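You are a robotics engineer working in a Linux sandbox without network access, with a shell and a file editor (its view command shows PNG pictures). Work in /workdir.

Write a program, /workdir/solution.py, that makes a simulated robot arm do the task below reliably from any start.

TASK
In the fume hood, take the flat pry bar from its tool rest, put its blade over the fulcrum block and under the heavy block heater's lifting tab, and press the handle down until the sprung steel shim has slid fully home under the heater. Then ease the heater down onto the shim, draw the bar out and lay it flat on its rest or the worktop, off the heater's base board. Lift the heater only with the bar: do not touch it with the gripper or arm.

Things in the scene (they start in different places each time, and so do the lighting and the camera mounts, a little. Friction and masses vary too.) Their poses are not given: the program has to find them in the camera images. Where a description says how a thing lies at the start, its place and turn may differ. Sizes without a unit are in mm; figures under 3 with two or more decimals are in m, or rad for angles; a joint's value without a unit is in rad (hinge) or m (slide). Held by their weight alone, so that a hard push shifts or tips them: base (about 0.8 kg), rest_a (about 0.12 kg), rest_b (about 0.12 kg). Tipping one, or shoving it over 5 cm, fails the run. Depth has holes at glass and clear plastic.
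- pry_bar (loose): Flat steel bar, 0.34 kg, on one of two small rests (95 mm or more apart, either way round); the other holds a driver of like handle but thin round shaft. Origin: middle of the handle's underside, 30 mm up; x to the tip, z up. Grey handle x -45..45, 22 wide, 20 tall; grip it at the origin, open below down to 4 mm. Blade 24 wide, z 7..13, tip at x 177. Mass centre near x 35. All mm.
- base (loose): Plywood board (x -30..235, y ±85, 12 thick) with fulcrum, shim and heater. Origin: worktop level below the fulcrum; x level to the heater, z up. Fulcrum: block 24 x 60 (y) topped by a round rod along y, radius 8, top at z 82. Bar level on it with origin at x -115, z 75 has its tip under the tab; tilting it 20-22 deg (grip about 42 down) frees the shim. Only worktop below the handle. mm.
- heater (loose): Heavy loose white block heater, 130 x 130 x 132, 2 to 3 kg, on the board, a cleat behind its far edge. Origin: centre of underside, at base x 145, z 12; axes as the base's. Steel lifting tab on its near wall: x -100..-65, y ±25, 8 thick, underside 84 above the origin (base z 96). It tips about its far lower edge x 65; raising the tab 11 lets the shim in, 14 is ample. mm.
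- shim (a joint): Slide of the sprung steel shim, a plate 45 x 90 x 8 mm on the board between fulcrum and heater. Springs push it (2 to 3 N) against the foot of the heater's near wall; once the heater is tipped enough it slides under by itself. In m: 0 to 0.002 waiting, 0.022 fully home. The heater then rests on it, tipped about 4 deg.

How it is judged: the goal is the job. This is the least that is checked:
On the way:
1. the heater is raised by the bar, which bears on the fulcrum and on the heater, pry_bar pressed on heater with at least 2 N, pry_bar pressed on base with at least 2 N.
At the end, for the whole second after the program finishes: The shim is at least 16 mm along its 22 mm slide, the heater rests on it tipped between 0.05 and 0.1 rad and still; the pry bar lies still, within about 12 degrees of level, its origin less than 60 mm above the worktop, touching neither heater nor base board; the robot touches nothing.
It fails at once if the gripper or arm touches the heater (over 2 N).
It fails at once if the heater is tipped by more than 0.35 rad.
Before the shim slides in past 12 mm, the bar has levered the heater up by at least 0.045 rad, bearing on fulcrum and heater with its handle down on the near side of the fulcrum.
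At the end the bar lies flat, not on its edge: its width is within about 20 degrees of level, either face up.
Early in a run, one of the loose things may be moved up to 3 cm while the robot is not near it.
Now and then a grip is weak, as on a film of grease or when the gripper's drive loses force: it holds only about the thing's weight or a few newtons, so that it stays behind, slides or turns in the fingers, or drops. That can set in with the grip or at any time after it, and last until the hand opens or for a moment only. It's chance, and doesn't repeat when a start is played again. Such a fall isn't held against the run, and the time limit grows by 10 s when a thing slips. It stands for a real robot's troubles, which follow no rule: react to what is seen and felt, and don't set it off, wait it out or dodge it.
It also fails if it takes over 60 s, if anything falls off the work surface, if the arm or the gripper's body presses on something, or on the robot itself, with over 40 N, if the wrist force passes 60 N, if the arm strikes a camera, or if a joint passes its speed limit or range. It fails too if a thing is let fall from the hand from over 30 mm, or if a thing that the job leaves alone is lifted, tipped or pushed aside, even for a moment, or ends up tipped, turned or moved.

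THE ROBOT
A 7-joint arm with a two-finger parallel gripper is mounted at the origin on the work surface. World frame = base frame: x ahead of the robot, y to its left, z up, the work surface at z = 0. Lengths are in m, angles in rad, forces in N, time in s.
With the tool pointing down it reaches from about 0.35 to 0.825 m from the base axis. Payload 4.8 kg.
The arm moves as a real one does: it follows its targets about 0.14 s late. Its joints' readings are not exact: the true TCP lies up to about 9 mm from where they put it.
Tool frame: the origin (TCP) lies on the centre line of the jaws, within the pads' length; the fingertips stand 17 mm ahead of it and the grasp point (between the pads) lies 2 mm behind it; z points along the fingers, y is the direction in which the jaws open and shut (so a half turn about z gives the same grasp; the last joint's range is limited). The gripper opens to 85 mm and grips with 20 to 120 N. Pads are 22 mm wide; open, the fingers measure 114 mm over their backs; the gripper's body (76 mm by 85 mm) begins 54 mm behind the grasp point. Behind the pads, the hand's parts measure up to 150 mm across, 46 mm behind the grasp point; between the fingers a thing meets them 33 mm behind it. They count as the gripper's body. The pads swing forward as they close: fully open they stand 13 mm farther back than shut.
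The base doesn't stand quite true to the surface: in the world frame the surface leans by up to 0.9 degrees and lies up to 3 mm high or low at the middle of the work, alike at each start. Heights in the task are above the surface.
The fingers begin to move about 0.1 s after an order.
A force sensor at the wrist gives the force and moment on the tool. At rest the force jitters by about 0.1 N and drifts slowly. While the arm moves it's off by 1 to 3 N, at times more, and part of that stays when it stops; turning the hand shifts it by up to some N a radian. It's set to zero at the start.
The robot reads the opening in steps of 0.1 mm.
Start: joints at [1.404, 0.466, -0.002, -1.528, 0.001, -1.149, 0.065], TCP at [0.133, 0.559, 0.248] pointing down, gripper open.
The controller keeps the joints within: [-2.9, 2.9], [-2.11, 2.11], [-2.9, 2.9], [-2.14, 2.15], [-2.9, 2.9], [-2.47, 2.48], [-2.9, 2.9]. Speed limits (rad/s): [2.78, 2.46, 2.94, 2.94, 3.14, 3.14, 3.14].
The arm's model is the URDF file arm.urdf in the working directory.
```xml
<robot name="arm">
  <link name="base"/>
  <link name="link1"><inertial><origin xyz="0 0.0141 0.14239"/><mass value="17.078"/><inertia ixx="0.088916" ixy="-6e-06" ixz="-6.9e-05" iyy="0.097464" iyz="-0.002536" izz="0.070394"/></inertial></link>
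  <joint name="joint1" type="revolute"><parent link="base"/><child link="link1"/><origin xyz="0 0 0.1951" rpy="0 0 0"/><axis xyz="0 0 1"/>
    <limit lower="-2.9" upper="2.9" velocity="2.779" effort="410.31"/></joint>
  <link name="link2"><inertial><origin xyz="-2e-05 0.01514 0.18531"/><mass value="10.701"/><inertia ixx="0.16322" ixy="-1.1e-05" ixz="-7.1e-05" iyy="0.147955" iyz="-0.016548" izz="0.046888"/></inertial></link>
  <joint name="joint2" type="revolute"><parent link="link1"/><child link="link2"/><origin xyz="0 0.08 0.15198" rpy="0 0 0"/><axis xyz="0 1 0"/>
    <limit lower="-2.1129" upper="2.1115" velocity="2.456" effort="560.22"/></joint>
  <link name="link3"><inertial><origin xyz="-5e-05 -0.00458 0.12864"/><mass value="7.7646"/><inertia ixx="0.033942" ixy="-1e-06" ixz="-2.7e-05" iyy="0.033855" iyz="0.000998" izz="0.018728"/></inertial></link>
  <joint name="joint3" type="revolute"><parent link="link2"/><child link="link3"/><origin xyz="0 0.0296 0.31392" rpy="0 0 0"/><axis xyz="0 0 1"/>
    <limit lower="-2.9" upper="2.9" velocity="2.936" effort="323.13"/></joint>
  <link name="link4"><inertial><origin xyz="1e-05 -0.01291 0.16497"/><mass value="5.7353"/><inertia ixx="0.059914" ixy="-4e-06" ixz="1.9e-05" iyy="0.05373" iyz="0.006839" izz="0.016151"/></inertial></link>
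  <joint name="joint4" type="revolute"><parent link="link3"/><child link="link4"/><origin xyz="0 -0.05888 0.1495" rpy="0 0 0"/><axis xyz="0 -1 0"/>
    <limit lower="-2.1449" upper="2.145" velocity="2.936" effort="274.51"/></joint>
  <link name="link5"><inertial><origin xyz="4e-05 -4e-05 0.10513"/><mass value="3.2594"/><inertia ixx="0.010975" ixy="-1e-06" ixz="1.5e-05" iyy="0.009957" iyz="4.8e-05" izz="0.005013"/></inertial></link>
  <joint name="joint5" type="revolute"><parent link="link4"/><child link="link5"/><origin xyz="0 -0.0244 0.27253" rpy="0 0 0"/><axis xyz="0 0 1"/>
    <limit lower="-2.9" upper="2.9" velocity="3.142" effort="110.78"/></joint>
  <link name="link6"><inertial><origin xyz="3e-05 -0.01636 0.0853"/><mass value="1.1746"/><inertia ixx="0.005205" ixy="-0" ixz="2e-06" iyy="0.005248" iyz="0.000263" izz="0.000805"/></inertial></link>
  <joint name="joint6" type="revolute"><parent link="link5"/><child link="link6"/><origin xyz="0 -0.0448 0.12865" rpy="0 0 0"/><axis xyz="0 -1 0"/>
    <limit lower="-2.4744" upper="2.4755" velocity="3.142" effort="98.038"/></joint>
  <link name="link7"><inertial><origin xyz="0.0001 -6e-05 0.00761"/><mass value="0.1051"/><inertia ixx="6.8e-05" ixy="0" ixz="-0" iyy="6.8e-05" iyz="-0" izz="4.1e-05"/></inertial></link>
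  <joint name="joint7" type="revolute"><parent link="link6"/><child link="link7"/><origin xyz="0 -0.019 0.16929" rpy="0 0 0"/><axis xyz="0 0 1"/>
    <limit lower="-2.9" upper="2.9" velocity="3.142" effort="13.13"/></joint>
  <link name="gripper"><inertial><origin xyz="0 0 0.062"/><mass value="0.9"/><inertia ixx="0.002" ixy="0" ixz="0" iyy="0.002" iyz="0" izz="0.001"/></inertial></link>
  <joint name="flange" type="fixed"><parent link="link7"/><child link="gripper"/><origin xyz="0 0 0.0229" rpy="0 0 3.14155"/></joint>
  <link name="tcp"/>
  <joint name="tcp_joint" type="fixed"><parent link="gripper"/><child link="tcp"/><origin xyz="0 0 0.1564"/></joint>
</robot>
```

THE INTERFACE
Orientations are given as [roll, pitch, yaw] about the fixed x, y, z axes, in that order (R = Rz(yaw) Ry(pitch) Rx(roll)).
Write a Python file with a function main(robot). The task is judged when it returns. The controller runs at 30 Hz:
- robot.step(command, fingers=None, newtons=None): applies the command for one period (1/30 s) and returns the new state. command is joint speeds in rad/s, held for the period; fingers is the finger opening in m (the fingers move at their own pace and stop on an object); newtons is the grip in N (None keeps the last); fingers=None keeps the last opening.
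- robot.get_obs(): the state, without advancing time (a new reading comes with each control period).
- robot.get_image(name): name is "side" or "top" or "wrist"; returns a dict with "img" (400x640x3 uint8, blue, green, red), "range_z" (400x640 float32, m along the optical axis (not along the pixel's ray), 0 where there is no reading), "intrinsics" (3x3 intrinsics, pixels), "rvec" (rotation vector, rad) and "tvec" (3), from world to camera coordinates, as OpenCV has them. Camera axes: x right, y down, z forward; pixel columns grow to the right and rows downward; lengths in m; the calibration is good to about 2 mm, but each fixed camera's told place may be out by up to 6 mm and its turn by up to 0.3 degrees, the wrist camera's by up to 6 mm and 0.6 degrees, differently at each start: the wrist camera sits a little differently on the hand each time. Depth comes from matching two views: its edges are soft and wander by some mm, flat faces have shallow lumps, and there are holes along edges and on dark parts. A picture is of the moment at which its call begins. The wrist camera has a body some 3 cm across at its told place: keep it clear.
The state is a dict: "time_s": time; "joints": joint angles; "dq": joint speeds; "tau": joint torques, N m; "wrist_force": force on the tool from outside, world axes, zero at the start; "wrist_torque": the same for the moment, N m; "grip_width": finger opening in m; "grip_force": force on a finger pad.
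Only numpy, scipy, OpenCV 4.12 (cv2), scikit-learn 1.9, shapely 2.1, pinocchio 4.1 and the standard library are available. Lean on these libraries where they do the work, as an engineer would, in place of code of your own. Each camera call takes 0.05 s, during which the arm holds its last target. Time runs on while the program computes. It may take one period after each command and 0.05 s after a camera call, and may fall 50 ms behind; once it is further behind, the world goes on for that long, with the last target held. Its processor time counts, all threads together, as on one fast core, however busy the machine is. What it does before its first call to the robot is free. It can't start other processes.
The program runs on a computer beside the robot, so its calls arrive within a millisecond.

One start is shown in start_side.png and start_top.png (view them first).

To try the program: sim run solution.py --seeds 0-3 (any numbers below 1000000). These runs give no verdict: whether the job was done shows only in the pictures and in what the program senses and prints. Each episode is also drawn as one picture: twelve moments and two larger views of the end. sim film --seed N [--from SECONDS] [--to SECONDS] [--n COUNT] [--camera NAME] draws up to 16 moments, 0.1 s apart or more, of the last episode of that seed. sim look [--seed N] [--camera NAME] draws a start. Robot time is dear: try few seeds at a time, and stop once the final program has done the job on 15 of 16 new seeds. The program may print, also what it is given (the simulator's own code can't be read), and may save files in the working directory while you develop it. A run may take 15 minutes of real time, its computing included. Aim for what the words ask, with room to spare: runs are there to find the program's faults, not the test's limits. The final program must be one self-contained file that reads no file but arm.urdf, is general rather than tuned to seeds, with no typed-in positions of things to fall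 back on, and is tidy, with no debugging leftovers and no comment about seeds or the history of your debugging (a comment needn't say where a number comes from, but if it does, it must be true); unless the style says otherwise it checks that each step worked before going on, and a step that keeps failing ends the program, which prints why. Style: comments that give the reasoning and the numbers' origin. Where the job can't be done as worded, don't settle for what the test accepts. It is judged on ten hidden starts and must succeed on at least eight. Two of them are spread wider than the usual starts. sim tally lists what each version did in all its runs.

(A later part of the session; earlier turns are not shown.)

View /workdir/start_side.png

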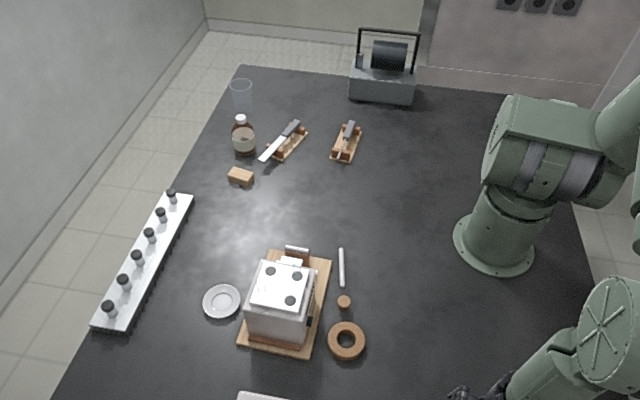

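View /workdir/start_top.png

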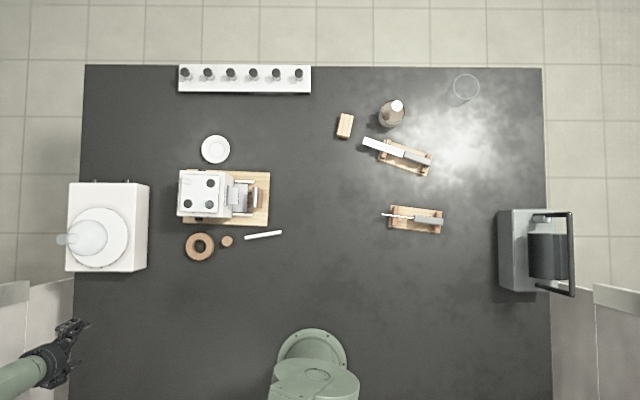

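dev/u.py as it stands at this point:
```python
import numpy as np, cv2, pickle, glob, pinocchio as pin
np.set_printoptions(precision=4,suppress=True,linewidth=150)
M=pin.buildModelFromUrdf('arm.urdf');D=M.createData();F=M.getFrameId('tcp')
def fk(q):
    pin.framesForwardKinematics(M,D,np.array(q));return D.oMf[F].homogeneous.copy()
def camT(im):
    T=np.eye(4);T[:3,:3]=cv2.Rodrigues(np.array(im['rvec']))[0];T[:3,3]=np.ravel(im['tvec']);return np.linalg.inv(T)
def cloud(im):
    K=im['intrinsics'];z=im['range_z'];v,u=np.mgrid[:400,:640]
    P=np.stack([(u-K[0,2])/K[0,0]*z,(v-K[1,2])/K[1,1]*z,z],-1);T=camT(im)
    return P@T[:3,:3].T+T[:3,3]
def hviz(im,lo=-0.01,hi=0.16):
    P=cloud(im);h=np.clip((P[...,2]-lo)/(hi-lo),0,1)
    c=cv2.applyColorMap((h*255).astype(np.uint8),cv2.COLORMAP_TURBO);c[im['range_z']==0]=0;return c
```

```bash
cd /workdir; cat > solution.py <<'E'
"""Lever a block heater up with a pry bar so that a sprung shim slides under it.

The job is a loop that starts from what the cameras show: look at the base,
look at the bar, do what is still missing. A slip therefore needs no plan of
its own: the bar is put down where it is, the hand opens, and the loop resumes.

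Lengths are in m, angles in rad, poses are 4x4 matrices. "Told" marks figures
from the task description, "seen" those read off wrist camera depth pictures.
"""
import cv2
import numpy as np
import pinocchio as pin
from scipy import ndimage
from sklearn.linear_model import RANSACRegressor

cv2.setNumThreads(1)            # processor time counts over all threads

DT = 1 / 30
MM = 1e-3
DEG = np.pi / 180

# The bar in its own frame (told).
TIP_X, HANDLE_END, HANDLE_TOP = 177 * MM, 45 * MM, 20 * MM
BLADE_UNDER, BLADE_TOP = 7 * MM, 13 * MM
TIP = np.array([TIP_X, 0, 10 * MM])

# The base and what stands on it, in the base's frame (told).
BOARD_NEAR, BOARD_FAR, BOARD_HALF, BOARD_TOP = -30 * MM, 235 * MM, 85 * MM, 12 * MM
ROD_Z, ROD_RADIUS = 74 * MM, 8 * MM
HEATER_X, HEATER_TOP = 145 * MM, 144 * MM
TAB_NEAR = 45 * MM
SHIM_NEAR, SHIM_TOP, SHIM_TRAVEL = 35 * MM, 20 * MM, 22 * MM

# Corner of an open pad in the tool frame: half its told width of 22 mm, and
# its upper end (seen, mean of several starts).
PAD_EDGE_X, PAD_TOP_Z = 11 * MM, -35 * MM

# The fingertips stand 17 mm ahead of the TCP. With the TCP level with the
# handle's top they stay 3 mm above its underside, so that the same grasp can
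# take the bar from the worktop and lay it there.
FINGERTIP = 17 * MM
GRASP_Z = HANDLE_TOP
OPEN, AJAR = 85 * MM, 50 * MM   # ajar leaves 14 mm on each side of the handle
FIRM, LIGHT = 90, 20            # grip in N; a light grip lets the bar pivot

CARRY_Z = 92 * MM               # the blade clears the fulcrum by 17 mm
# How far the tip lies beyond the fulcrum. Tip and tab draw some 14 mm apart
# during the lift, so the bar goes in 8 mm deeper than the told 62 mm, which
# still leaves 10 mm to the heater's wall.
DEPTH_CLEAR, DEPTH_IN = 28 * MM, 70 * MM
HOVER = 3.5 * MM                # near the middle of the 8 mm of play under the tab
# At that depth the tip meets the tab at 7 degrees, a heater on the shim is met
# at 15, and 20 raises the tab by about 17 mm (told: 14 is ample).
TILT_MEETS_TAB, TILT_PRESSED = 7 * DEG, 20 * DEG

MAX_ROUNDS = 6


class Failure(Exception):
    """The job cannot go on."""


class Setback(Exception):
    """This round went wrong, but another may succeed."""


class Slip(Setback):
    """The bar has moved in the fingers or left them."""


# ---------------------------------------------------------------- geometry

def pose(position=(0, 0, 0), yaw=0.0, tilt=0.0, roll=0.0):
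    """A pose whose x axis points along yaw and rises by tilt."""
    return pin.SE3(pin.rpy.rpyToMatrix(roll, -tilt, yaw), np.array(position, float)).homogeneous


def shift(x=0.0, y=0.0, z=0.0):
    return pose((x, y, z))


def frame(origin, x_axis, z_axis):
    """A pose with the given z axis and its x axis as near to x_axis as may be."""
    z = z_axis / np.linalg.norm(z_axis)
    y = np.cross(z, x_axis)
    y /= np.linalg.norm(y)
    return pin.SE3(np.column_stack([np.cross(y, z), y, z]), np.array(origin, float)).homogeneous


inv = np.linalg.inv


def apply(T, points):
    return points @ T[:3, :3].T + T[:3, 3]


def local(T, points):
    return (points - T[:3, 3]) @ T[:3, :3]


def yaw_of(T):
    return np.arctan2(T[1, 0], T[0, 0])


def tilt_of(T):
    return np.arcsin(T[2, 0])


def turn_between(A, B):
    return np.linalg.norm(pin.log3(A[:3, :3].T @ B[:3, :3]))


def wrap(angle):
    return (angle + np.pi) % (2 * np.pi) - np.pi


def ease(s):
    """Minimum-jerk progress."""
    s = min(s, 1.0)
    return s ** 3 * (10 - 15 * s + 6 * s * s)


def on_fulcrum(depth, tilt=0.0, gap=0.0):
    """The bar's pose in the base's frame, rolled on the rod without sliding."""
    along = depth + ROD_RADIUS * tilt - TIP_X
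    return pose((0, 0, ROD_Z), tilt=tilt) @ shift(x=along, z=ROD_RADIUS - BLADE_UNDER + gap)


# The hand over the handle, its camera (on the tool's +x side) over the blade.
GRASP = pose((0, 0, GRASP_Z), roll=np.pi)


# -------------------------------------------------------------- perception

def camera_pose(image):
    rotation = cv2.Rodrigues(np.asarray(image["rvec"], float))[0]
    return inv(pin.SE3(rotation, np.ravel(image["tvec"]).astype(float)).homogeneous)


class View:
    """A depth picture as world points, with a mask of the faces that look up."""

    def __init__(self, image, camera, columns=slice(None)):
        K = image["intrinsics"]
        rows, cols = image["range_z"].shape
        depth = cv2.medianBlur(np.ascontiguousarray(image["range_z"][:, columns]), 5)
        u = ((np.arange(cols)[columns] - K[0, 2]) / K[0, 0]).astype(np.float32)
        v = ((np.arange(rows) - K[1, 2]) / K[1, 1]).astype(np.float32)[:, None]
        self.depth = depth
        self.valid = depth > 0
        self.points = cv2.transform(cv2.merge([u * depth, v * depth, depth]), camera[:3])

    def facing_up(self):
        """Pixels within 40 degrees of level; this drops walls and the soft edges."""
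        smooth = cv2.GaussianBlur(self.points, (0, 0), 1.0)
        normal = np.cross(cv2.Sobel(smooth, -1, 1, 0), cv2.Sobel(smooth, -1, 0, 1))
        level = normal[..., 2] ** 2 > np.cos(40 * DEG) ** 2 * np.einsum("ijk,ijk->ij", normal, normal)
        return level & self.valid


def patches(mask, min_pixels):
    """The connected parts of a mask, largest first."""
    count, labels, stats, _ = cv2.connectedComponentsWithStats(mask.astype(np.uint8), connectivity=4)
    for label in 1 + np.argsort(-stats[1:count, cv2.CC_STAT_AREA]):
        if stats[label, cv2.CC_STAT_AREA] >= min_pixels:
            yield labels == label


def fit_plane(points, tolerance):
    """The frame on the dominant plane that lies closest to the points' own frame."""
    points = points[::max(1, len(points) // 1500)].astype(float)
    fit = RANSACRegressor(residual_threshold=tolerance, max_trials=40, random_state=0)
    plane = fit.fit(points[:, :2], points[:, 2]).estimator_
    return frame((0, 0, plane.intercept_), np.array([1.0, 0, 0]), np.r_[-plane.coef_, 1])


def find_worktop(view, tolerance):
    points = view.points[::4, ::4][view.valid[::4, ::4]]
    points = points[np.abs(points[:, 2]) < 25 * MM]
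    if len(points) < 500:
        raise Setback("the worktop is not in view")
    return fit_plane(points, tolerance)


class HeightMap:
    """Heights above the worktop over the arm's reach; NaN where nothing was seen."""
    CELL = 4 * MM
    CORNER = np.array([0.15, -0.70])
    SHAPE = (190, 350)

    def __init__(self, view):
        self.worktop = find_worktop(view, 5 * MM)
        points = local(self.worktop, view.points[view.valid])
        cells, inside = self.cells(points)
        self.height = np.full(self.SHAPE, np.nan, np.float32)
        np.fmax.at(self.height, tuple(cells[inside].T), points[inside, 2].astype(np.float32))

    @classmethod
    def cells(cls, points):
        cells = np.round((points[..., :2] - cls.CORNER) / cls.CELL).astype(int)
        inside = np.all((cells >= 0) & (cells < cls.SHAPE), axis=-1)
        return np.clip(cells, 0, np.array(cls.SHAPE) - 1), inside

    @classmethod
    def places(cls, mask):
        return np.argwhere(mask) * cls.CELL + cls.CORNER

    def between(self, low, high):
        return (self.height > low) & (self.height < high)

    def rough_base(self):
        """The base: a square top at the heater's height with a fulcrum before it."""
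        low_things = self.places(self.between(62 * MM, 90 * MM))
        best, most = None, 25       # the fulcrum's top covers some 90 cells
        for top in patches(self.between(HEATER_TOP - 20 * MM, HEATER_TOP + 15 * MM), 500):
            centre, sides, angle = cv2.minAreaRect(self.places(top).astype(np.float32))
            if min(sides) < 0.10 or max(sides) > 0.17:
                continue
            for yaw in angle * DEG + np.arange(4) * np.pi / 2:
                guess = pose((*centre, 0), yaw) @ shift(x=-HEATER_X)
                near = (low_things - guess[:2, 3]) @ guess[:2, :2]
                fulcrum = low_things[np.all(np.abs(near) < (25 * MM, 50 * MM), axis=1)]
                if len(fulcrum) > most:
                    origin = fulcrum.mean(axis=0)
                    dx, dy = centre - origin
                    best, most = pose((*origin, 0), np.arctan2(dy, dx)), len(fulcrum)
        if best is None:
            raise Failure("the top camera shows no heater with a fulcrum before it")
        return self.worktop @ best

    def rough_bar(self, heading):
        """The best low, free-standing ridge of the bar's length and width.

        The driver's thin shaft fills too little of that outline. Which end is
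        the tip is left to the wrist camera: the one nearer to heading is taken.
        """
        raised = cv2.blur(self.between(9 * MM, 65 * MM).astype(np.float32), (2, 2))
        half = (TIP_X + HANDLE_END) / 2
        reach = int(half / self.CELL) + 4
        offsets = np.mgrid[-reach:reach + 1, -reach:reach + 1].transpose(1, 2, 0) * self.CELL
        best, best_score = None, 0.4
        for yaw in heading + np.arange(-90, 90, 5) * DEG:
            along, across = np.abs(offsets @ pose(yaw=yaw)[:2, :2]).transpose(2, 0, 1)
            ridge = (along < half) & (across < 10 * MM)
            flanks = (along < half) & (across > 22 * MM) & (across < 34 * MM)
            kernel = ridge / ridge.sum() - 1.2 * flanks / flanks.sum()
            score = cv2.filter2D(raised, -1, kernel.astype(np.float32))
            if score.max() > best_score:
                best_score = score.max()
                centre = self.places(score == best_score)[0]
                best = pose((*centre, 0), yaw) @ shift(x=HANDLE_END - half)
        if best is None:
            raise Setback("the top camera shows no pry bar")
        return self.worktop @ best


def measure_base(view, rough):
    """The base's pose, the shim's travel and the heater's tip angle, or None."""
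    worktop = find_worktop(view, 1.5 * MM)
    points = local(worktop, view.points)
    level = view.facing_up()

    # The board's outline gives the heading. A bar lying on it cuts it in two.
    parts = [points[p][:, :2] for p in patches(level & (np.abs(points[..., 2] - BOARD_TOP) < 2 * MM), 1000)]
    parts = [p for p in parts if np.linalg.norm(p.mean(axis=0) - rough[:2, 3]) < 0.125]
    if not parts:
        return None
    board = np.concatenate(parts).astype(np.float32)
    centre, _, angle = cv2.minAreaRect(board)
    yaw = yaw_of(rough) + wrap(4 * (angle * DEG - yaw_of(rough))) / 4
    base = pose((*centre, 0), yaw)
    outline = (board - centre) @ base[:2, :2]
    if abs(np.ptp(outline[:, 1]) - 2 * BOARD_HALF) > 12 * MM:
        return None
    base = base @ shift(x=outline[:, 0].min() - BOARD_NEAR)

    # The crest of the rod, beside where a blade would lie, gives the origin.
    x, y, z = local(base, points[level]).T
    crest = (np.abs(x) < 12 * MM) & (np.abs(np.abs(y) - 22 * MM) < 6 * MM) \
        & (np.abs(z - ROD_Z - ROD_RADIUS) < 3 * MM)
    if crest.sum() < 30:
        return None
    base = base @ shift(x=np.median(x[crest]))

    # The shim's near edge, outside its springs (seen at y 20) and inside its guides.
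    x, y, z = local(base, points[view.valid]).T
    shim = (np.abs(np.abs(y) - 36 * MM) < 6 * MM) & (x > 25 * MM) & (x < 76 * MM) \
        & (np.abs(z - SHIM_TOP) < 3 * MM)
    top = (np.abs(y) < 45 * MM) & (np.abs(x - HEATER_X) < 45 * MM) & (z > HEATER_TOP - 6 * MM)
    if shim.sum() < 30 or top.sum() < 500:
        return None
    travel = np.percentile(x[shim], 2) - SHIM_NEAR
    tipped = -tilt_of(fit_plane(np.column_stack([x, y, z])[top], 1.5 * MM))
    return worktop @ base, travel, tipped


def fit_bar(points, blade):
    """Refine a frame on the blade's top face, x to the tip, into the bar's pose.

    Returns None unless a handle adjoins the blade and both stand free.
    """
    step = HANDLE_TOP - BLADE_TOP
    for _ in range(2):
        near = local(blade, points)
        x, y, z = near[(np.abs(near[:, 1]) < 22 * MM) & (np.abs(near[:, 2]) < 12 * MM)].T
        middle = np.abs(y) < 7 * MM
        higher = middle & (x < 0) & (x > -0.16) & (np.abs(z - step) < 2 * MM)
        if higher.sum() < 100:
            return None
        # The step down from handle to blade shows in every view, also in the hand.
        edge = np.percentile(x[higher], 98)
        riser = middle & (np.abs(x - edge) < 8 * MM) & (np.abs(z - step / 2) < 2 * MM)
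        if riser.sum() >= 5:
            edge = np.median(x[riser])
        x = x - edge + HANDLE_END
        on_handle = (x > 15 * MM) & (x < HANDLE_END - 4 * MM) & (np.abs(z - step) < 2 * MM)
        on_blade = (x > HANDLE_END + 6 * MM) & (x < TIP_X - 5 * MM) & (np.abs(z) < 2 * MM)
        for face in (on_handle, on_blade):
            if face.sum() < 100 or np.mean(np.abs(y[face]) > 16 * MM) > 0.1:
                return None
        if np.ptp(x[on_handle]) < 20 * MM or np.ptp(np.percentile(y[on_blade], [5, 95])) < 15 * MM:
            return None
        faces = (on_handle | on_blade) & (np.abs(y) < 15 * MM)
        x, y, z = x[faces], y[faces], z[faces] - step * on_handle[faces]
        sideways, y0 = np.polyfit(x, y, 1)
        core = np.abs(y) < 9 * MM
        rise, bank, z0 = np.linalg.lstsq(np.column_stack([x, y, np.ones_like(x)])[core], z[core], rcond=None)[0]
        top = blade @ shift(x=edge - HANDLE_END) @ frame(
            (0, y0, z0), np.array([1, sideways, rise]), np.array([-rise, -bank, 1]))
        blade = top @ shift(x=HANDLE_END + 30 * MM)
    return top @ shift(z=-BLADE_TOP)


def measure_bar(view):
    """The pose of a bar that lies either face up, or None."""
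    points = view.points[view.valid]
    for patch in patches(view.facing_up(), 800):
        face = view.points[patch][::3].astype(float)
        centre = face.mean(axis=0)
        variances, axes = np.linalg.eigh(np.cov(face.T))
        # Sides of the rectangle that has these variances; the soft edges are missing.
        _, width, length = np.sqrt(12 * np.abs(variances))
        if not (14 * MM < width < 28 * MM and 35 * MM < length < 150 * MM):
            continue
        around = points[np.linalg.norm(points - centre.astype(np.float32), axis=1) < 0.17]
        for direction in (1, -1):
            bar = fit_bar(around, frame(centre, direction * axes[:, 2], np.sign(axes[2, 0]) * axes[:, 0]))
            if bar is not None:
                return bar
    return None


def calibrate_mount(image, tool):
    """The wrist camera's pose on the hand, corrected by the sight of the open pads."""
    mount = inv(tool) @ camera_pose(image)
    view = View(image, mount)
    x, y, z = view.points[view.valid & (view.depth < 0.19)].T
    corners = []
    for side in (1, -1):
        pad = (np.abs(side * y - OPEN / 2) < 14 * MM) & (z > -25 * MM) & (z < -5 * MM)
        inner = pad & (np.abs(x) < 4 * MM)
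        if inner.sum() < 30:
            raise Failure("the wrist camera does not show the fingers")
        face = np.median(y[inner])
        out = side * (y - face)
        edge = np.median(x[pad & (out > 2 * MM) & (out < 6 * MM)])
        upper = (out > 0) & (out < 4 * MM) & (x > edge - 8 * MM) & (x < edge - 2 * MM) \
            & (np.abs(z - PAD_TOP_Z) < 9 * MM)
        corners.append((edge, face, np.percentile(z[upper], 10)))
    return shift(*(np.array([PAD_EDGE_X, 0, PAD_TOP_Z]) - np.mean(corners, axis=0))) @ mount


# ------------------------------------------------------------------ motion

class Arm:
    """Cartesian moves on top of the joint speed interface."""
    SENSOR = shift(z=-0.1564)       # the flange, in the tool frame (arm.urdf)
    HAND_MOMENT = 0.61              # weight x lever of the hand about it, measured by tilting

    def __init__(self, robot):
        self.model = pin.buildModelFromUrdf("arm.urdf")
        self.data = self.model.createData()
        self.tcp = self.model.getFrameId("tcp")
        self.limit = self.model.upperPositionLimit - 0.04
        self.robot = robot
        self.obs = robot.get_obs()
        self.q = np.array(self.obs["joints"], float)    # the controller's target

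    def forward(self, q):
        pin.framesForwardKinematics(self.model, self.data, np.asarray(q, float))
        return self.data.oMf[self.tcp].homogeneous.copy()

    @property
    def target(self):
        return self.forward(self.q)

    @property
    def tool(self):
        return self.forward(self.obs["joints"])

    @property
    def force(self):
        return np.array(self.obs["wrist_force"])

    @property
    def moment(self):
        """The moment about the TCP, less that of the hand's own weight."""
        tool = self.tool
        lever = tool[:3, 3] - (tool @ self.SENSOR)[:3, 3]
        own = self.HAND_MOMENT * np.cross(tool[:3, 2], [0, 0, -1])
        return self.obs["wrist_torque"] - own - np.cross(lever, self.force)

    def solve(self, goal):
        """Joints near the present target that reach goal.

        Joints near a limit are made costly, so that the spare seventh freedom
        takes over; otherwise it slowly brings the elbow upright.
        """
        q = self.q.copy()
        weight = np.diag(np.clip((self.limit - np.abs(q)) / 0.35, 0.01, 1) ** 2)
        drift = np.zeros(7)
        drift[2] = -0.01 * q[2]
        drift -= 0.05 * np.sign(q) * np.maximum(np.abs(q) - self.limit + 0.3, 0)
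        for _ in range(3):
            now = self.forward(q)
            error = np.r_[goal[:3, 3] - now[:3, 3], pin.log3(goal[:3, :3] @ now[:3, :3].T)]
            J = pin.computeFrameJacobian(self.model, self.data, q, self.tcp, pin.LOCAL_WORLD_ALIGNED)
            q += drift + weight @ J.T @ np.linalg.solve(J @ weight @ J.T + 1e-6 * np.eye(6), error - J @ drift)
            q = np.clip(q, -self.limit, self.limit)
            drift = np.zeros(7)
        return q

    def step(self, goal=None, fingers=None, newtons=None):
        speed = np.zeros(7) if goal is None else (self.solve(goal) - self.q) / DT
        speed /= max(1, np.max(np.abs(speed) / (0.75 * self.model.velocityLimit)))
        self.q += speed * DT
        self.obs = self.robot.step(speed, fingers, newtons)

    def wait(self, seconds, fingers=None, newtons=None):
        for _ in range(round(seconds / DT)):
            self.step(None, fingers, newtons)

    def halt(self):
        """Take back the lead that the target has over the arm."""
        here = self.tool
        self.step(here)
        self.step(here)

    def move(self, goal, speed, pivot=(0, 0, 0), via=None, watch=None):
        """Move the tool point pivot to its goal at a mean speed, straight or bent towards via.

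        watch is called after each step; if it returns true the arm halts and
        so does the move, which then returns true as well.
        """
        offset = shift(*pivot)
        start, end = self.target @ offset, goal @ offset
        a, b = start[:3, 3], end[:3, 3]
        via = (a + b) / 2 if via is None else via
        # Headings are kept within the half turn to either side of 90 degrees:
        # the last joint cannot pass the other way round.
        angles = [pin.rpy.matrixToRpy(T[:3, :3] @ GRASP[:3, :3]) for T in (start, end)]
        for rpy, point in zip(angles, (a, b)):
            outward = np.arctan2(point[1], point[0])
            rpy[2] = outward + wrap(rpy[2] - outward - 0.4) + 0.4
        length = np.linalg.norm(via - a) + np.linalg.norm(b - via)
        # The square root keeps the acceleration of short moves below 1.5 m/s^2.
        seconds = max(length / speed, 2 * np.sqrt(length), np.abs(angles[1] - angles[0]).max() / 0.8, 0.3)
        steps = round(seconds / DT)
        for i in range(1, steps + 45):
            s = ease(i / steps)
            roll, pitch, yaw = angles[0] + s * (angles[1] - angles[0])
            point = (1 - s) ** 2 * a + 2 * s * (1 - s) * via + s ** 2 * b
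            self.step(pose(point, yaw, -pitch, roll + np.pi) @ inv(offset))
            if watch and watch():
                self.halt()
                return True
            reached = self.target
            if i >= steps and np.linalg.norm(reached[:3, 3] - goal[:3, 3]) < MM and turn_between(reached, goal) < DEG:
                return False
        raise Setback("a pose is out of the arm's reach")

    def creep(self, direction, speed, distance, stop):
        """Move at a steady speed until stop() is true; returns whether it was."""
        start = self.target
        for gone in np.arange(1, distance / speed / DT + 1) * speed * DT:
            self.step(shift(*(direction * min(gone, distance))) @ start)
            if stop():
                self.halt()
                return True
        return False

    def force_guard(self, newtons):
        """A watch that is true once the wrist force has changed by this much."""
        before = self.force
        return lambda: np.linalg.norm(self.force - before) > newtons


# ----------------------------------------------------------------- the job

class Job:
    def __init__(self, robot):
        self.arm = Arm(robot)
        self.robot = robot
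        self.mount = calibrate_mount(robot.get_image("wrist"), self.arm.tool)
        self.map = self.top_map()
        self.base = self.map.rough_base()
        self.bar = self.map.rough_bar(yaw_of(self.base))    # its last known pose
        self.held = None            # the bar's pose in the tool frame, while gripped
        self.heater_mark = None     # the heater as the side camera last saw it
        self.low_things = None      # points on whatever lies around the base
        self.steps_unseen = 0

    def say(self, text):
        print(f"{self.arm.obs['time_s']:5.1f} s  {text}")

    # -- looking

    def fixed_view(self, name):
        image = self.robot.get_image(name)
        return View(image, camera_pose(image))

    def top_map(self):
        return HeightMap(self.fixed_view("top"))

    def wrist_view(self, columns=slice(None)):
        tool = self.arm.tool
        return View(self.robot.get_image("wrist"), tool @ self.mount, columns)

    def look_down_on(self, place, height, via=None):
        """The wrist view from straight above place, with its x axis up the picture."""
        camera = pose(place[:3, 3] * (1, 1, 0) + (0, 0, height), yaw_of(place) - np.pi / 2, roll=np.pi)
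        self.arm.step(fingers=OPEN)
        self.arm.move(camera @ inv(self.mount), 0.32, via=via)
        self.arm.wait(0.25)
        return self.wrist_view()

    def heater_in_side_view(self):
        """Centre of the heater's upper part; only changes of it mean anything."""
        view = self.fixed_view("side")
        x, y, z = points = local(self.base, view.points[view.valid]).T
        upper = (np.hypot(x - HEATER_X, y) < 0.125) & (z > 0.115) & (z < 0.170)
        return points[:2, upper].mean(axis=1) if upper.sum() > 200 else None

    def check_base_unmoved(self):
        now = self.heater_in_side_view()
        if now is not None and self.heater_mark is not None:
            moved = np.linalg.norm(now - self.heater_mark)
            self.say(f"base moved {moved / MM:.1f}")
            if moved > 3 * MM:
                raise Setback(f"the base has moved by {moved / MM:.0f} mm")

    def survey_base(self, via=None):
        """Measure the base; returns whether the heater rests on a shim that is home."""
        for _ in range(3):
            view = self.look_down_on(self.base, 0.35, via)
            via = None
            found = measure_base(view, self.base)
            if found is None:
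                self.stand_aside()
                self.base = self.top_map().rough_base()
                continue
            rough = self.base
            self.base, travel, tipped = found
            # A look from far off the middle is repeated: the tab would hide the shim.
            if np.linalg.norm(self.base[:2, 3] - rough[:2, 3]) < 20 * MM:
                break
        else:
            raise Failure("the wrist camera cannot make out the base")
        self.heater_mark = self.heater_in_side_view()
        points = view.points[view.facing_up() & (view.depth > 0.2)]    # not the fingers
        self.low_things = points[local(self.base, points)[:, 2] > 4 * MM]
        self.say(f"shim {travel / MM:.1f} mm in, heater tipped {tipped:.3f} rad")
        return travel > SHIM_TRAVEL - 3 * MM and 0.05 < tipped < 0.1

    def survey_bar(self):
        for attempt in range(3):
            if attempt:
                self.stand_aside()
                self.bar = self.top_map().rough_bar(yaw_of(self.base))
            found = measure_bar(self.look_down_on(self.bar @ shift(x=60 * MM), 0.34))
            if found is not None:
                self.bar = found
                return
        raise Failure("the wrist camera finds no pry bar lying on a face")

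    def stand_aside(self):
        """Swing the arm, high up, out of the top camera's view of the work."""
        self.arm.move(self.aside, 0.35, via=self.arm.target[:3, 3] + (0, 0, 0.15))

    def bar_is_put_away(self):
        bar = inv(self.base) @ self.bar
        x, y, _ = apply(bar, np.outer(np.linspace(-HANDLE_END, TIP_X, 23), (1, 0, 0))).T
        # Half the blade's width and 8 mm more.
        margin = 20 * MM
        over_board = (x > BOARD_NEAR - margin) & (x < BOARD_FAR + margin) & (np.abs(y) < BOARD_HALF + margin)
        return bar[2, 2] > np.cos(5 * DEG) and bar[2, 3] < 12 * MM and not over_board.any()

    # -- holding the bar

    def bar_in_hand(self):
        tool = self.arm.tool
        bar = measure_bar(self.wrist_view(slice(240, 400)))     # the columns that the bar can fill
        return None if bar is None else inv(tool) @ bar

    def watch_grip(self, look=False):
        """Raise Slip if the fingers have shut or, at a look 5 times a second, the bar has moved."""
        self.steps_unseen += 1
        if self.arm.obs["grip_width"] < 18 * MM:
            raise Slip("the bar has left the fingers")
        if look or self.steps_unseen >= 6:
            self.steps_unseen = 0
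            now = self.bar_in_hand()
            if now is None:
                raise Slip("the bar is no longer where it was held")
            slid, turned = np.linalg.norm(now[:3, 3] - self.held[:3, 3]), turn_between(now, self.held)
            self.dbg = (now[:3, 3] - self.held[:3, 3], pin.log3(self.held[:3, :3].T @ now[:3, :3]))
            if slid > 3 * MM or turned > 3 * DEG:
                raise Slip(f"the bar has slid {slid / MM:.0f} mm and turned {turned / DEG:.0f} degrees in the fingers")

    @property
    def bar_in_base(self):
        """Where the arm's target puts the held bar, in the base's frame."""
        return inv(self.base) @ self.arm.target @ self.held

    def tool_for(self, bar_in_base):
        return self.base @ bar_in_base @ inv(self.held)

    def carry(self, bar_in_base, speed, newtons=12):
        """Move the held bar, its tip in a straight line, and stop at a bump or a slip."""
        bumped = self.arm.force_guard(newtons)
        if self.arm.move(self.tool_for(bar_in_base), speed, pivot=apply(self.held, TIP),
                         watch=lambda: self.watch_grip() or bumped()):
            raise Setback("the bar has run into something")

    def grasp(self):
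        arm = self.arm
        arm.step(fingers=AJAR, newtons=LIGHT)
        arm.move(self.bar @ shift(z=45 * MM) @ GRASP, 0.2)
        arm.wait(0.2)
        # A second look from close by takes out most of the arm's own error.
        closer = measure_bar(self.wrist_view())
        if closer is None:
            raise Setback("the bar is not under the hand")
        moved = np.linalg.norm(closer[:3, 3] - self.bar[:3, 3])
        self.bar = closer
        if moved > 6 * MM:
            arm.move(self.bar @ shift(z=45 * MM) @ GRASP, 0.1)
        self.check_base_unmoved()
        if arm.move(self.bar @ GRASP, 0.06, watch=arm.force_guard(10)):
            raise Setback("the fingers met something on the way to the handle")
        arm.wait(0.15)
        arm.wait(0.45, fingers=0.0)
        arm.wait(0.3, newtons=FIRM)
        width = arm.obs["grip_width"]
        self.held = self.bar_in_hand() if abs(width - 22 * MM) < 3 * MM else None
        if self.held is None:
            raise Setback(f"the grasp missed the handle (opening {width / MM:.1f} mm)")
        self.say(f"bar gripped {width} {np.round((inv(self.held))[:3, 3] / MM, 1)} {np.round(pin.log3(self.held[:3,:3] @ GRASP[:3,:3]) / DEG, 1)}")

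    def lift(self):
        """Raise the bar to carrying height, level, from wherever it lay."""
        tip = apply(self.bar_in_base, TIP)
        if tip[0] > DEPTH_CLEAR:
            # The tip may be under the tab: raise only the handle, and draw back first.
            self.carry(self.bar_in_base @ pose(TIP, tilt=-2 * DEG) @ shift(*-TIP), 0.05)
            self.carry(shift(x=DEPTH_CLEAR - tip[0]) @ self.bar_in_base, 0.06)
        bar = self.bar_in_base
        tip = apply(bar, TIP)
        self.carry(pose((tip[0], tip[1], CARRY_Z + TIP[2]), yaw_of(bar)) @ shift(*-TIP), 0.08)

    def lower_until_borne(self):
        """Lower the hand until something bears the handle, or the fingertips reach the worktop."""
        arm = self.arm
        # The light grip lets a blade that lands first swing up, and bounds the force.
        arm.step(newtons=LIGHT)
        up = self.base[:3, 2]
        before = arm.force @ up
        def borne():
            return arm.force @ up - before > 9
        room = local(self.base, arm.target[:3, 3])[2] - FINGERTIP
        fast = max(room - 12 * MM, 0)
        if not arm.creep(-up, 0.045, fast, borne):
            arm.creep(-up, 0.012, room - fast + 4 * MM, borne)

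    def release(self):
        """Open the hand and take it straight back from the handle."""
        arm = self.arm
        if self.held is not None:
            self.bar = arm.tool @ self.held
        self.held = None
        arm.wait(0.45, fingers=AJAR)
        clear = arm.target @ shift(z=-40 * MM)
        clear[2, 3] = max(clear[2, 3], 0.17)    # over the heater and its vials
        arm.move(clear, 0.2)

    def give_up_grip(self):
        """Leave the bar borne by something, from wherever a round broke off."""
        arm = self.arm
        arm.halt()
        if self.held is not None and arm.obs["grip_width"] > 18 * MM:
            tip = apply(self.bar_in_base, TIP)
            if tip[0] > TAB_NEAR + 8 * MM and abs(tip[1]) < 25 * MM:
                # Wedged between fulcrum and tab the bar lies safely, with the heater down.
                arm.step(newtons=LIGHT)
                depth = min(tip[0] + 8 * MM * tilt_of(self.bar_in_base) / TILT_PRESSED, DEPTH_IN)
                arm.move(self.tool_for(on_fulcrum(depth, TILT_MEETS_TAB + DEG)), 0.03, watch=arm.force_guard(25))
                arm.wait(0.15)
            else:
                self.lower_until_borne()
        self.release()

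    # -- prying

    def find_fulcrum(self):
        """Touch the blade down on the rod and correct the base's height by it."""
        arm = self.arm
        self.carry(on_fulcrum(DEPTH_CLEAR, gap=6 * MM), 0.05)
        arm.wait(0.2)
        self.watch_grip(look=True)
        across = self.base[:3, 1]
        before = arm.obs["wrist_torque"] @ across
        # The moment is far quieter than the force: 0.08 N m is half a newton on the blade.
        def touching():
            return before - arm.obs["wrist_torque"] @ across > 0.08
        if not arm.creep(-self.base[:3, 2], 0.010, 14 * MM, touching):
            raise Setback("the blade did not meet the fulcrum")
        self.watch_grip(look=True)
        error = self.bar_in_base[2, 3] - on_fulcrum(DEPTH_CLEAR)[2, 3]
        self.say(f"fulcrum error {error / MM:.1f}")
        self.base = self.base @ shift(z=error)

    def rock(self, start, end, seconds):
        """Roll the bar on the rod; returns (tilt, push on the handle) for each step.

        A lever that bears on its fulcrum needs no moment at the grip, so the
        blade's height over the rod is steered to keep that moment near zero.
        """
        arm = self.arm
        record = []
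        steps = round(seconds / DT)
        for i in range(1, steps + 1):
            s = 0.5 - 0.5 * np.cos(np.pi * i / steps)
            moment = -(arm.moment - self.free_moment) @ self.base[:3, 1] - 0.117
            self.gap = np.clip(self.gap + 0.003 * DT * np.clip(moment, -1, 1), -5 * MM, 5 * MM)
            arm.step(self.tool_for(on_fulcrum(DEPTH_IN, start + s * (end - start), self.gap)))
            bar = inv(self.base) @ arm.tool @ self.held
            force = (arm.force - self.free_force) @ (self.base @ bar)[:3, :3]
            record.append((tilt_of(bar), force[2]))
            self.watch_grip()
            if i % 4 == 0:
                self.say(f"tilt {tilt_of(bar)/DEG:.1f} F {np.round(force,1)} M {moment:.2f} gap {self.gap/MM:.2f} {np.round(self.dbg[0]/MM,1)} {np.round(self.dbg[1]/DEG,1)}")
            if np.linalg.norm(force) > 35:
                raise Setback("the lever is jammed")
        return np.array(record)

    def pry(self, pressed):
        """Put the bar in, press it, ease the heater down and draw the bar out."""
        self.carry(on_fulcrum(DEPTH_CLEAR, gap=CARRY_Z - on_fulcrum(0)[2, 3]), 0.16)
        self.check_base_unmoved()
        self.find_fulcrum()
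        self.carry(on_fulcrum(DEPTH_CLEAR, gap=HOVER), 0.05)
        self.carry(on_fulcrum(DEPTH_IN, gap=HOVER), 0.05, newtons=6)
        self.arm.wait(0.2)
        self.free_force, self.free_moment = self.arm.force, self.arm.moment
        self.carry(on_fulcrum(DEPTH_IN), 0.05)
        self.gap = 0.0
        self.rock(0, pressed, 2.2)
        self.rock(pressed, pressed, 0.6)
        self.rock(pressed, 3 * DEG, 2.2)
        self.carry(on_fulcrum(DEPTH_IN, gap=HOVER + 2 * MM), 0.05)
        self.carry(on_fulcrum(DEPTH_CLEAR, gap=HOVER + 2 * MM), 0.08)

    # -- putting the bar away

    def free_spot(self):
        """The nearest place with room for bar and hand, as a bar pose in the base's frame."""
        height = ndimage.median_filter(np.nan_to_num(self.map.height, nan=1.0), 3)
        taken = np.abs(height) > 9 * MM
        cells, inside = HeightMap.cells(self.low_things)
        taken[tuple(cells[inside].T)] = True
        room = ndimage.distance_transform_edt(~taken) * HeightMap.CELL
        headroom = ndimage.distance_transform_edt(height < CARRY_Z) * HeightMap.CELL

        def least(field, points):
            cells, inside = HeightMap.cells(points)
            return (field[cells[..., 0], cells[..., 1]] * inside).min(axis=0)

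        here = self.base @ self.bar_in_base
        grid = HeightMap.places(np.ones(HeightMap.SHAPE))[::1].reshape(*HeightMap.SHAPE, 2)[::3, ::3].reshape(-1, 2)
        origins = grid[np.abs(np.linalg.norm(grid, axis=1) - 0.55) < 0.18]     # easy reach
        along = np.linspace(-HANDLE_END, TIP_X, 12)[:, None, None]
        best, least_cost = None, np.inf
        for turn in np.array([0, -15, 15, -30, 30]) * DEG:
            yaw = yaw_of(self.base) + turn
            line = origins + along * (np.cos(yaw), np.sin(yaw))
            # Spare room beside the blade (half width 12 mm) and the fingers (45 mm when ajar).
            spare = np.minimum(least(room, line) - 12 * MM, least(room, origins[None]) - 45 * MM)
            # Tall things must keep off the hand (75 mm) and off the bar on its way there.
            spare = np.minimum(spare, least(headroom, origins[None]) - 75 * MM)
            line_here = here[:2, 3] + along * here[:2, 0]
            for s in (0.4, 0.7):
                spare = np.minimum(spare, least(headroom, line_here + s * (line - line_here)) - 12 * MM)
            # 45 mm to spare covers a thing moved 30 mm since the map was made.
            cost = np.linalg.norm(origins - here[:2, 3], axis=1) + 0.1 * abs(turn) \
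                + 20 * np.maximum(45 * MM - spare, 0) + 0.5 * max(abs(wrap(yaw - 1.2)) - 0.7, 0)
            cost[spare < 10 * MM] = np.inf
            if cost.min() < least_cost:
                least_cost = cost.min()
                best = pose((*origins[cost.argmin()], 0), yaw)
        if best is None:
            raise Failure("there is no free place on the worktop for the bar")
        spot = inv(self.base) @ best
        return pose(spot[:3, 3] * (1, 1, 0), yaw_of(spot))

    def lay_down(self):
        bar = self.bar_in_base
        tip = apply(bar, TIP)
        self.carry(shift(x=min(BOARD_NEAR - tip[0], 0), z=CARRY_Z - bar[2, 3]) @ bar, 0.12)
        spot = self.free_spot()
        self.carry(shift(z=CARRY_Z - 15 * MM) @ spot, 0.16)
        self.carry(shift(z=14 * MM) @ spot, 0.10)
        self.lower_until_borne()
        self.say(f"laid at {self.bar_in_base[:3, 3]}")
        self.release()

    # -- the loop

    def run(self):
        start = self.arm.target
        # Swing in close to the arm's own base and high, away from the tall things further out.
        via = np.r_[0.45 * (start[:2, 3] + self.base[:2, 3]) * 0.9, 0.40]
        self.aside = start
        pressed = TILT_PRESSED
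        reason = "the shim would not go home"
        for _ in range(MAX_ROUNDS):
            shim_home = self.survey_base(via)
            via = None
            self.survey_bar()
            if shim_home and self.bar_is_put_away():
                self.say("done: the heater rests on the shim and the bar lies flat, clear of the board")
                return
            try:
                self.grasp()
                self.lift()
                if not shim_home:
                    self.pry(pressed)
                    pressed = min(pressed + 2 * DEG, 24 * DEG)
                self.lay_down()
            except Setback as setback:
                reason = str(setback)
                self.say(f"setback: {reason}")
                self.give_up_grip()
        raise Failure(f"not done after {MAX_ROUNDS} rounds; last: {reason}")


def main(robot):
    try:
        Job(robot).run()
    except (Failure, Setback) as failure:
        print(f"giving up: {failure}")
E
cat > dev/t3.py <<'E'
import sys,time;sys.path[:0]=['dev','.']
from u import *
import solution as S
for fn in sorted(glob.glob('data/v*')):
    d=pickle.load(open(fn,'rb'));f,yaw,c,by=d['f']
    T=fk(d['obs']['joints']);t=time.process_time();m=S.calibrate_mount(d['wrist'],T);print('mount',(m-np.linalg.inv(T)@camT(d['wrist']))[:3,3]*1000,time.process_time()-t)
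    t=time.process_time();H=S.HeightMap(S.View(d['top'],camT(d['top'])));b=H.rough_base();t1=time.process_time();r=H.rough_bar(S.yaw_of(b));print('rough',b[:3,3],S.yaw_of(b),r[:3,3],S.yaw_of(r),t1-t,time.process_time()-t1)
    for n,im,o in d['views']:
        t=time.process_time();v=S.View(im,fk(o['joints'])@m)
        if 'base' in n:
            x=S.measure_base(v,b);print(n,x and (x[0][:3,3],S.yaw_of(x[0]),x[1:]),time.process_time()-t)
        t=time.process_time();x=S.measure_bar(v);print(n,'bar',x is not None and (x[:3,3],pin.rpy.matrixToRpy(x[:3,:3])),time.process_time()-t)
    h=H.height
import scipy.ndimage as ni
h=ni.median_filter(np.nan_to_num(h,nan=1.),3)
cv2.imwrite('m.png',cv2.resize(np.hstack([(abs(h)>.009)*255,(abs(h)>.006)*255]).astype(np.uint8)[::-1,::-1],None,fx=2.5,fy=2.5,interpolation=0))
E
OMP_NUM_THREADS=1 OPENBLAS_NUM_THREADS=1 python dev/t3.py
```

View /workdir/m.png

```text
mount [0.6422 4.2322 1.7191] 0.009700836000000046
rough [0.506  0.0232 0.0003] 1.716271739194901 [ 0.5612 -0.2402 -0.0026] 1.8035358417171439 0.051392516000000055 0.12120334399999999
base (array([ 0.5077,  0.0239, -0.0003]), np.float64(1.7237760340616584), (np.float64(0.0012403501105269915), np.float64(-0.008831303471945757))) 0.07273686000000001
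base bar False 0.05458907800000001
base2 (array([ 0.5044,  0.0232, -0.0025]), np.float64(1.7363704313690713), (np.float64(-0.0017265287370761204), np.float64(0.008399674976214638))) 0.05530342399999988
base2 bar (array([ 0.5544, -0.2488,  0.0241]), array([ 0.0485, -0.0143,  1.7762])) 0.034612438999999995
bar bar (array([ 0.56  , -0.2484,  0.0265]), array([ 0.0162, -0.0172,  1.7753])) 0.03857577100000009
bar2 bar (array([ 0.559 , -0.2497,  0.025 ]), array([ 0.0204, -0.0169,  1.7733])) 0.03901963299999989
mount [ 2.2448 -1.7009  1.7242] 0.003671595999999999
rough [0.5251 0.187  0.0057] 1.4307854399819762 [ 0.578  -0.4033  0.0024] 0.9944870320104608 0.027400639999999976 0.12706379
base (array([ 0.5106,  0.1932, -0.0023]), np.float64(1.4316498042910455), (np.float64(0.0006894339126780683), np.float64(-0.021908388707304115))) 0.06199412399999993
base bar False 0.04435266800000015
base2 (array([ 0.508 ,  0.1914, -0.0044]), np.float64(1.4282993646058748), (np.float64(-0.0010695646722745714), np.float64(0.00998585308033753))) 0.052393769000000034
base2 bar False 0.04234192800000014
bar bar (array([ 0.5628, -0.403 ,  0.0249]), array([ 0.031 , -0.0083,  0.9887])) 0.038289817999999975
bar2 bar (array([ 0.562 , -0.4045,  0.0235]), array([ 0.0285, -0.0086,  0.9905])) 0.04002910199999987
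mount [-1.5822  0.0166  2.7742] 0.0038786609999998944
rough [ 0.6295  0.0975 -0.0032] 1.9593794736403107 [ 0.5246 -0.394  -0.0019] 1.6103115633271046 0.027440933000000056 0.12439269499999983
base (array([ 0.618 ,  0.1099, -0.0025]), np.float64(1.931156803946211), (np.float64(9.838119032514608e-05), np.float64(-0.03909326510409466))) 0.04944590000000004
base bar (array([0.6063, 0.1988, 0.1181]), array([-0.1033, -0.0113, -2.781 ])) 0.03899014700000003
base2 (array([ 0.6153,  0.1085, -0.0056]), np.float64(1.9461220040571534), (np.float64(-0.0021211488293702008), np.float64(-0.00013296245712127454))) 0.05501887400000016
base2 bar False 0.03094068200000022
bar bar (array([ 0.5233, -0.3833,  0.0254]), array([ 0.0159, -0.016 ,  1.6185])) 0.03187629400000036
bar2 bar (array([ 0.5218, -0.3839,  0.0241]), array([ 0.0188, -0.0171,  1.6098])) 0.05891658399999988
mount [ 3.0668 -0.4505 -0.1288] 0.0038859260000001505
rough [0.5528 0.135  0.0041] 1.4862400583478022 [ 0.6152 -0.2717  0.0022] 1.8353026222213233 0.028849778999999742 0.13257176400000015
base (array([ 0.5435,  0.1456, -0.0008]), np.float64(1.5126839448913805), (np.float64(0.0002505887282465147), np.float64(-0.01775600014668934))) 0.051585471999999744
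base bar False 0.05524163400000015
base2 (array([ 0.5411,  0.1441, -0.003 ]), np.float64(1.5078501856033164), (np.float64(-0.0008684605552232438), np.float64(0.009256748861514919))) 0.05396163300000012
base2 bar False 0.034320327000000095
bar bar (array([ 0.605 , -0.2685,  0.0258]), array([ 0.0056, -0.021 ,  1.8204])) 0.03441917399999994
bar2 bar (array([ 0.6048, -0.269 ,  0.024 ]), array([ 0.007 , -0.0221,  1.8236])) 0.03818691699999999
```

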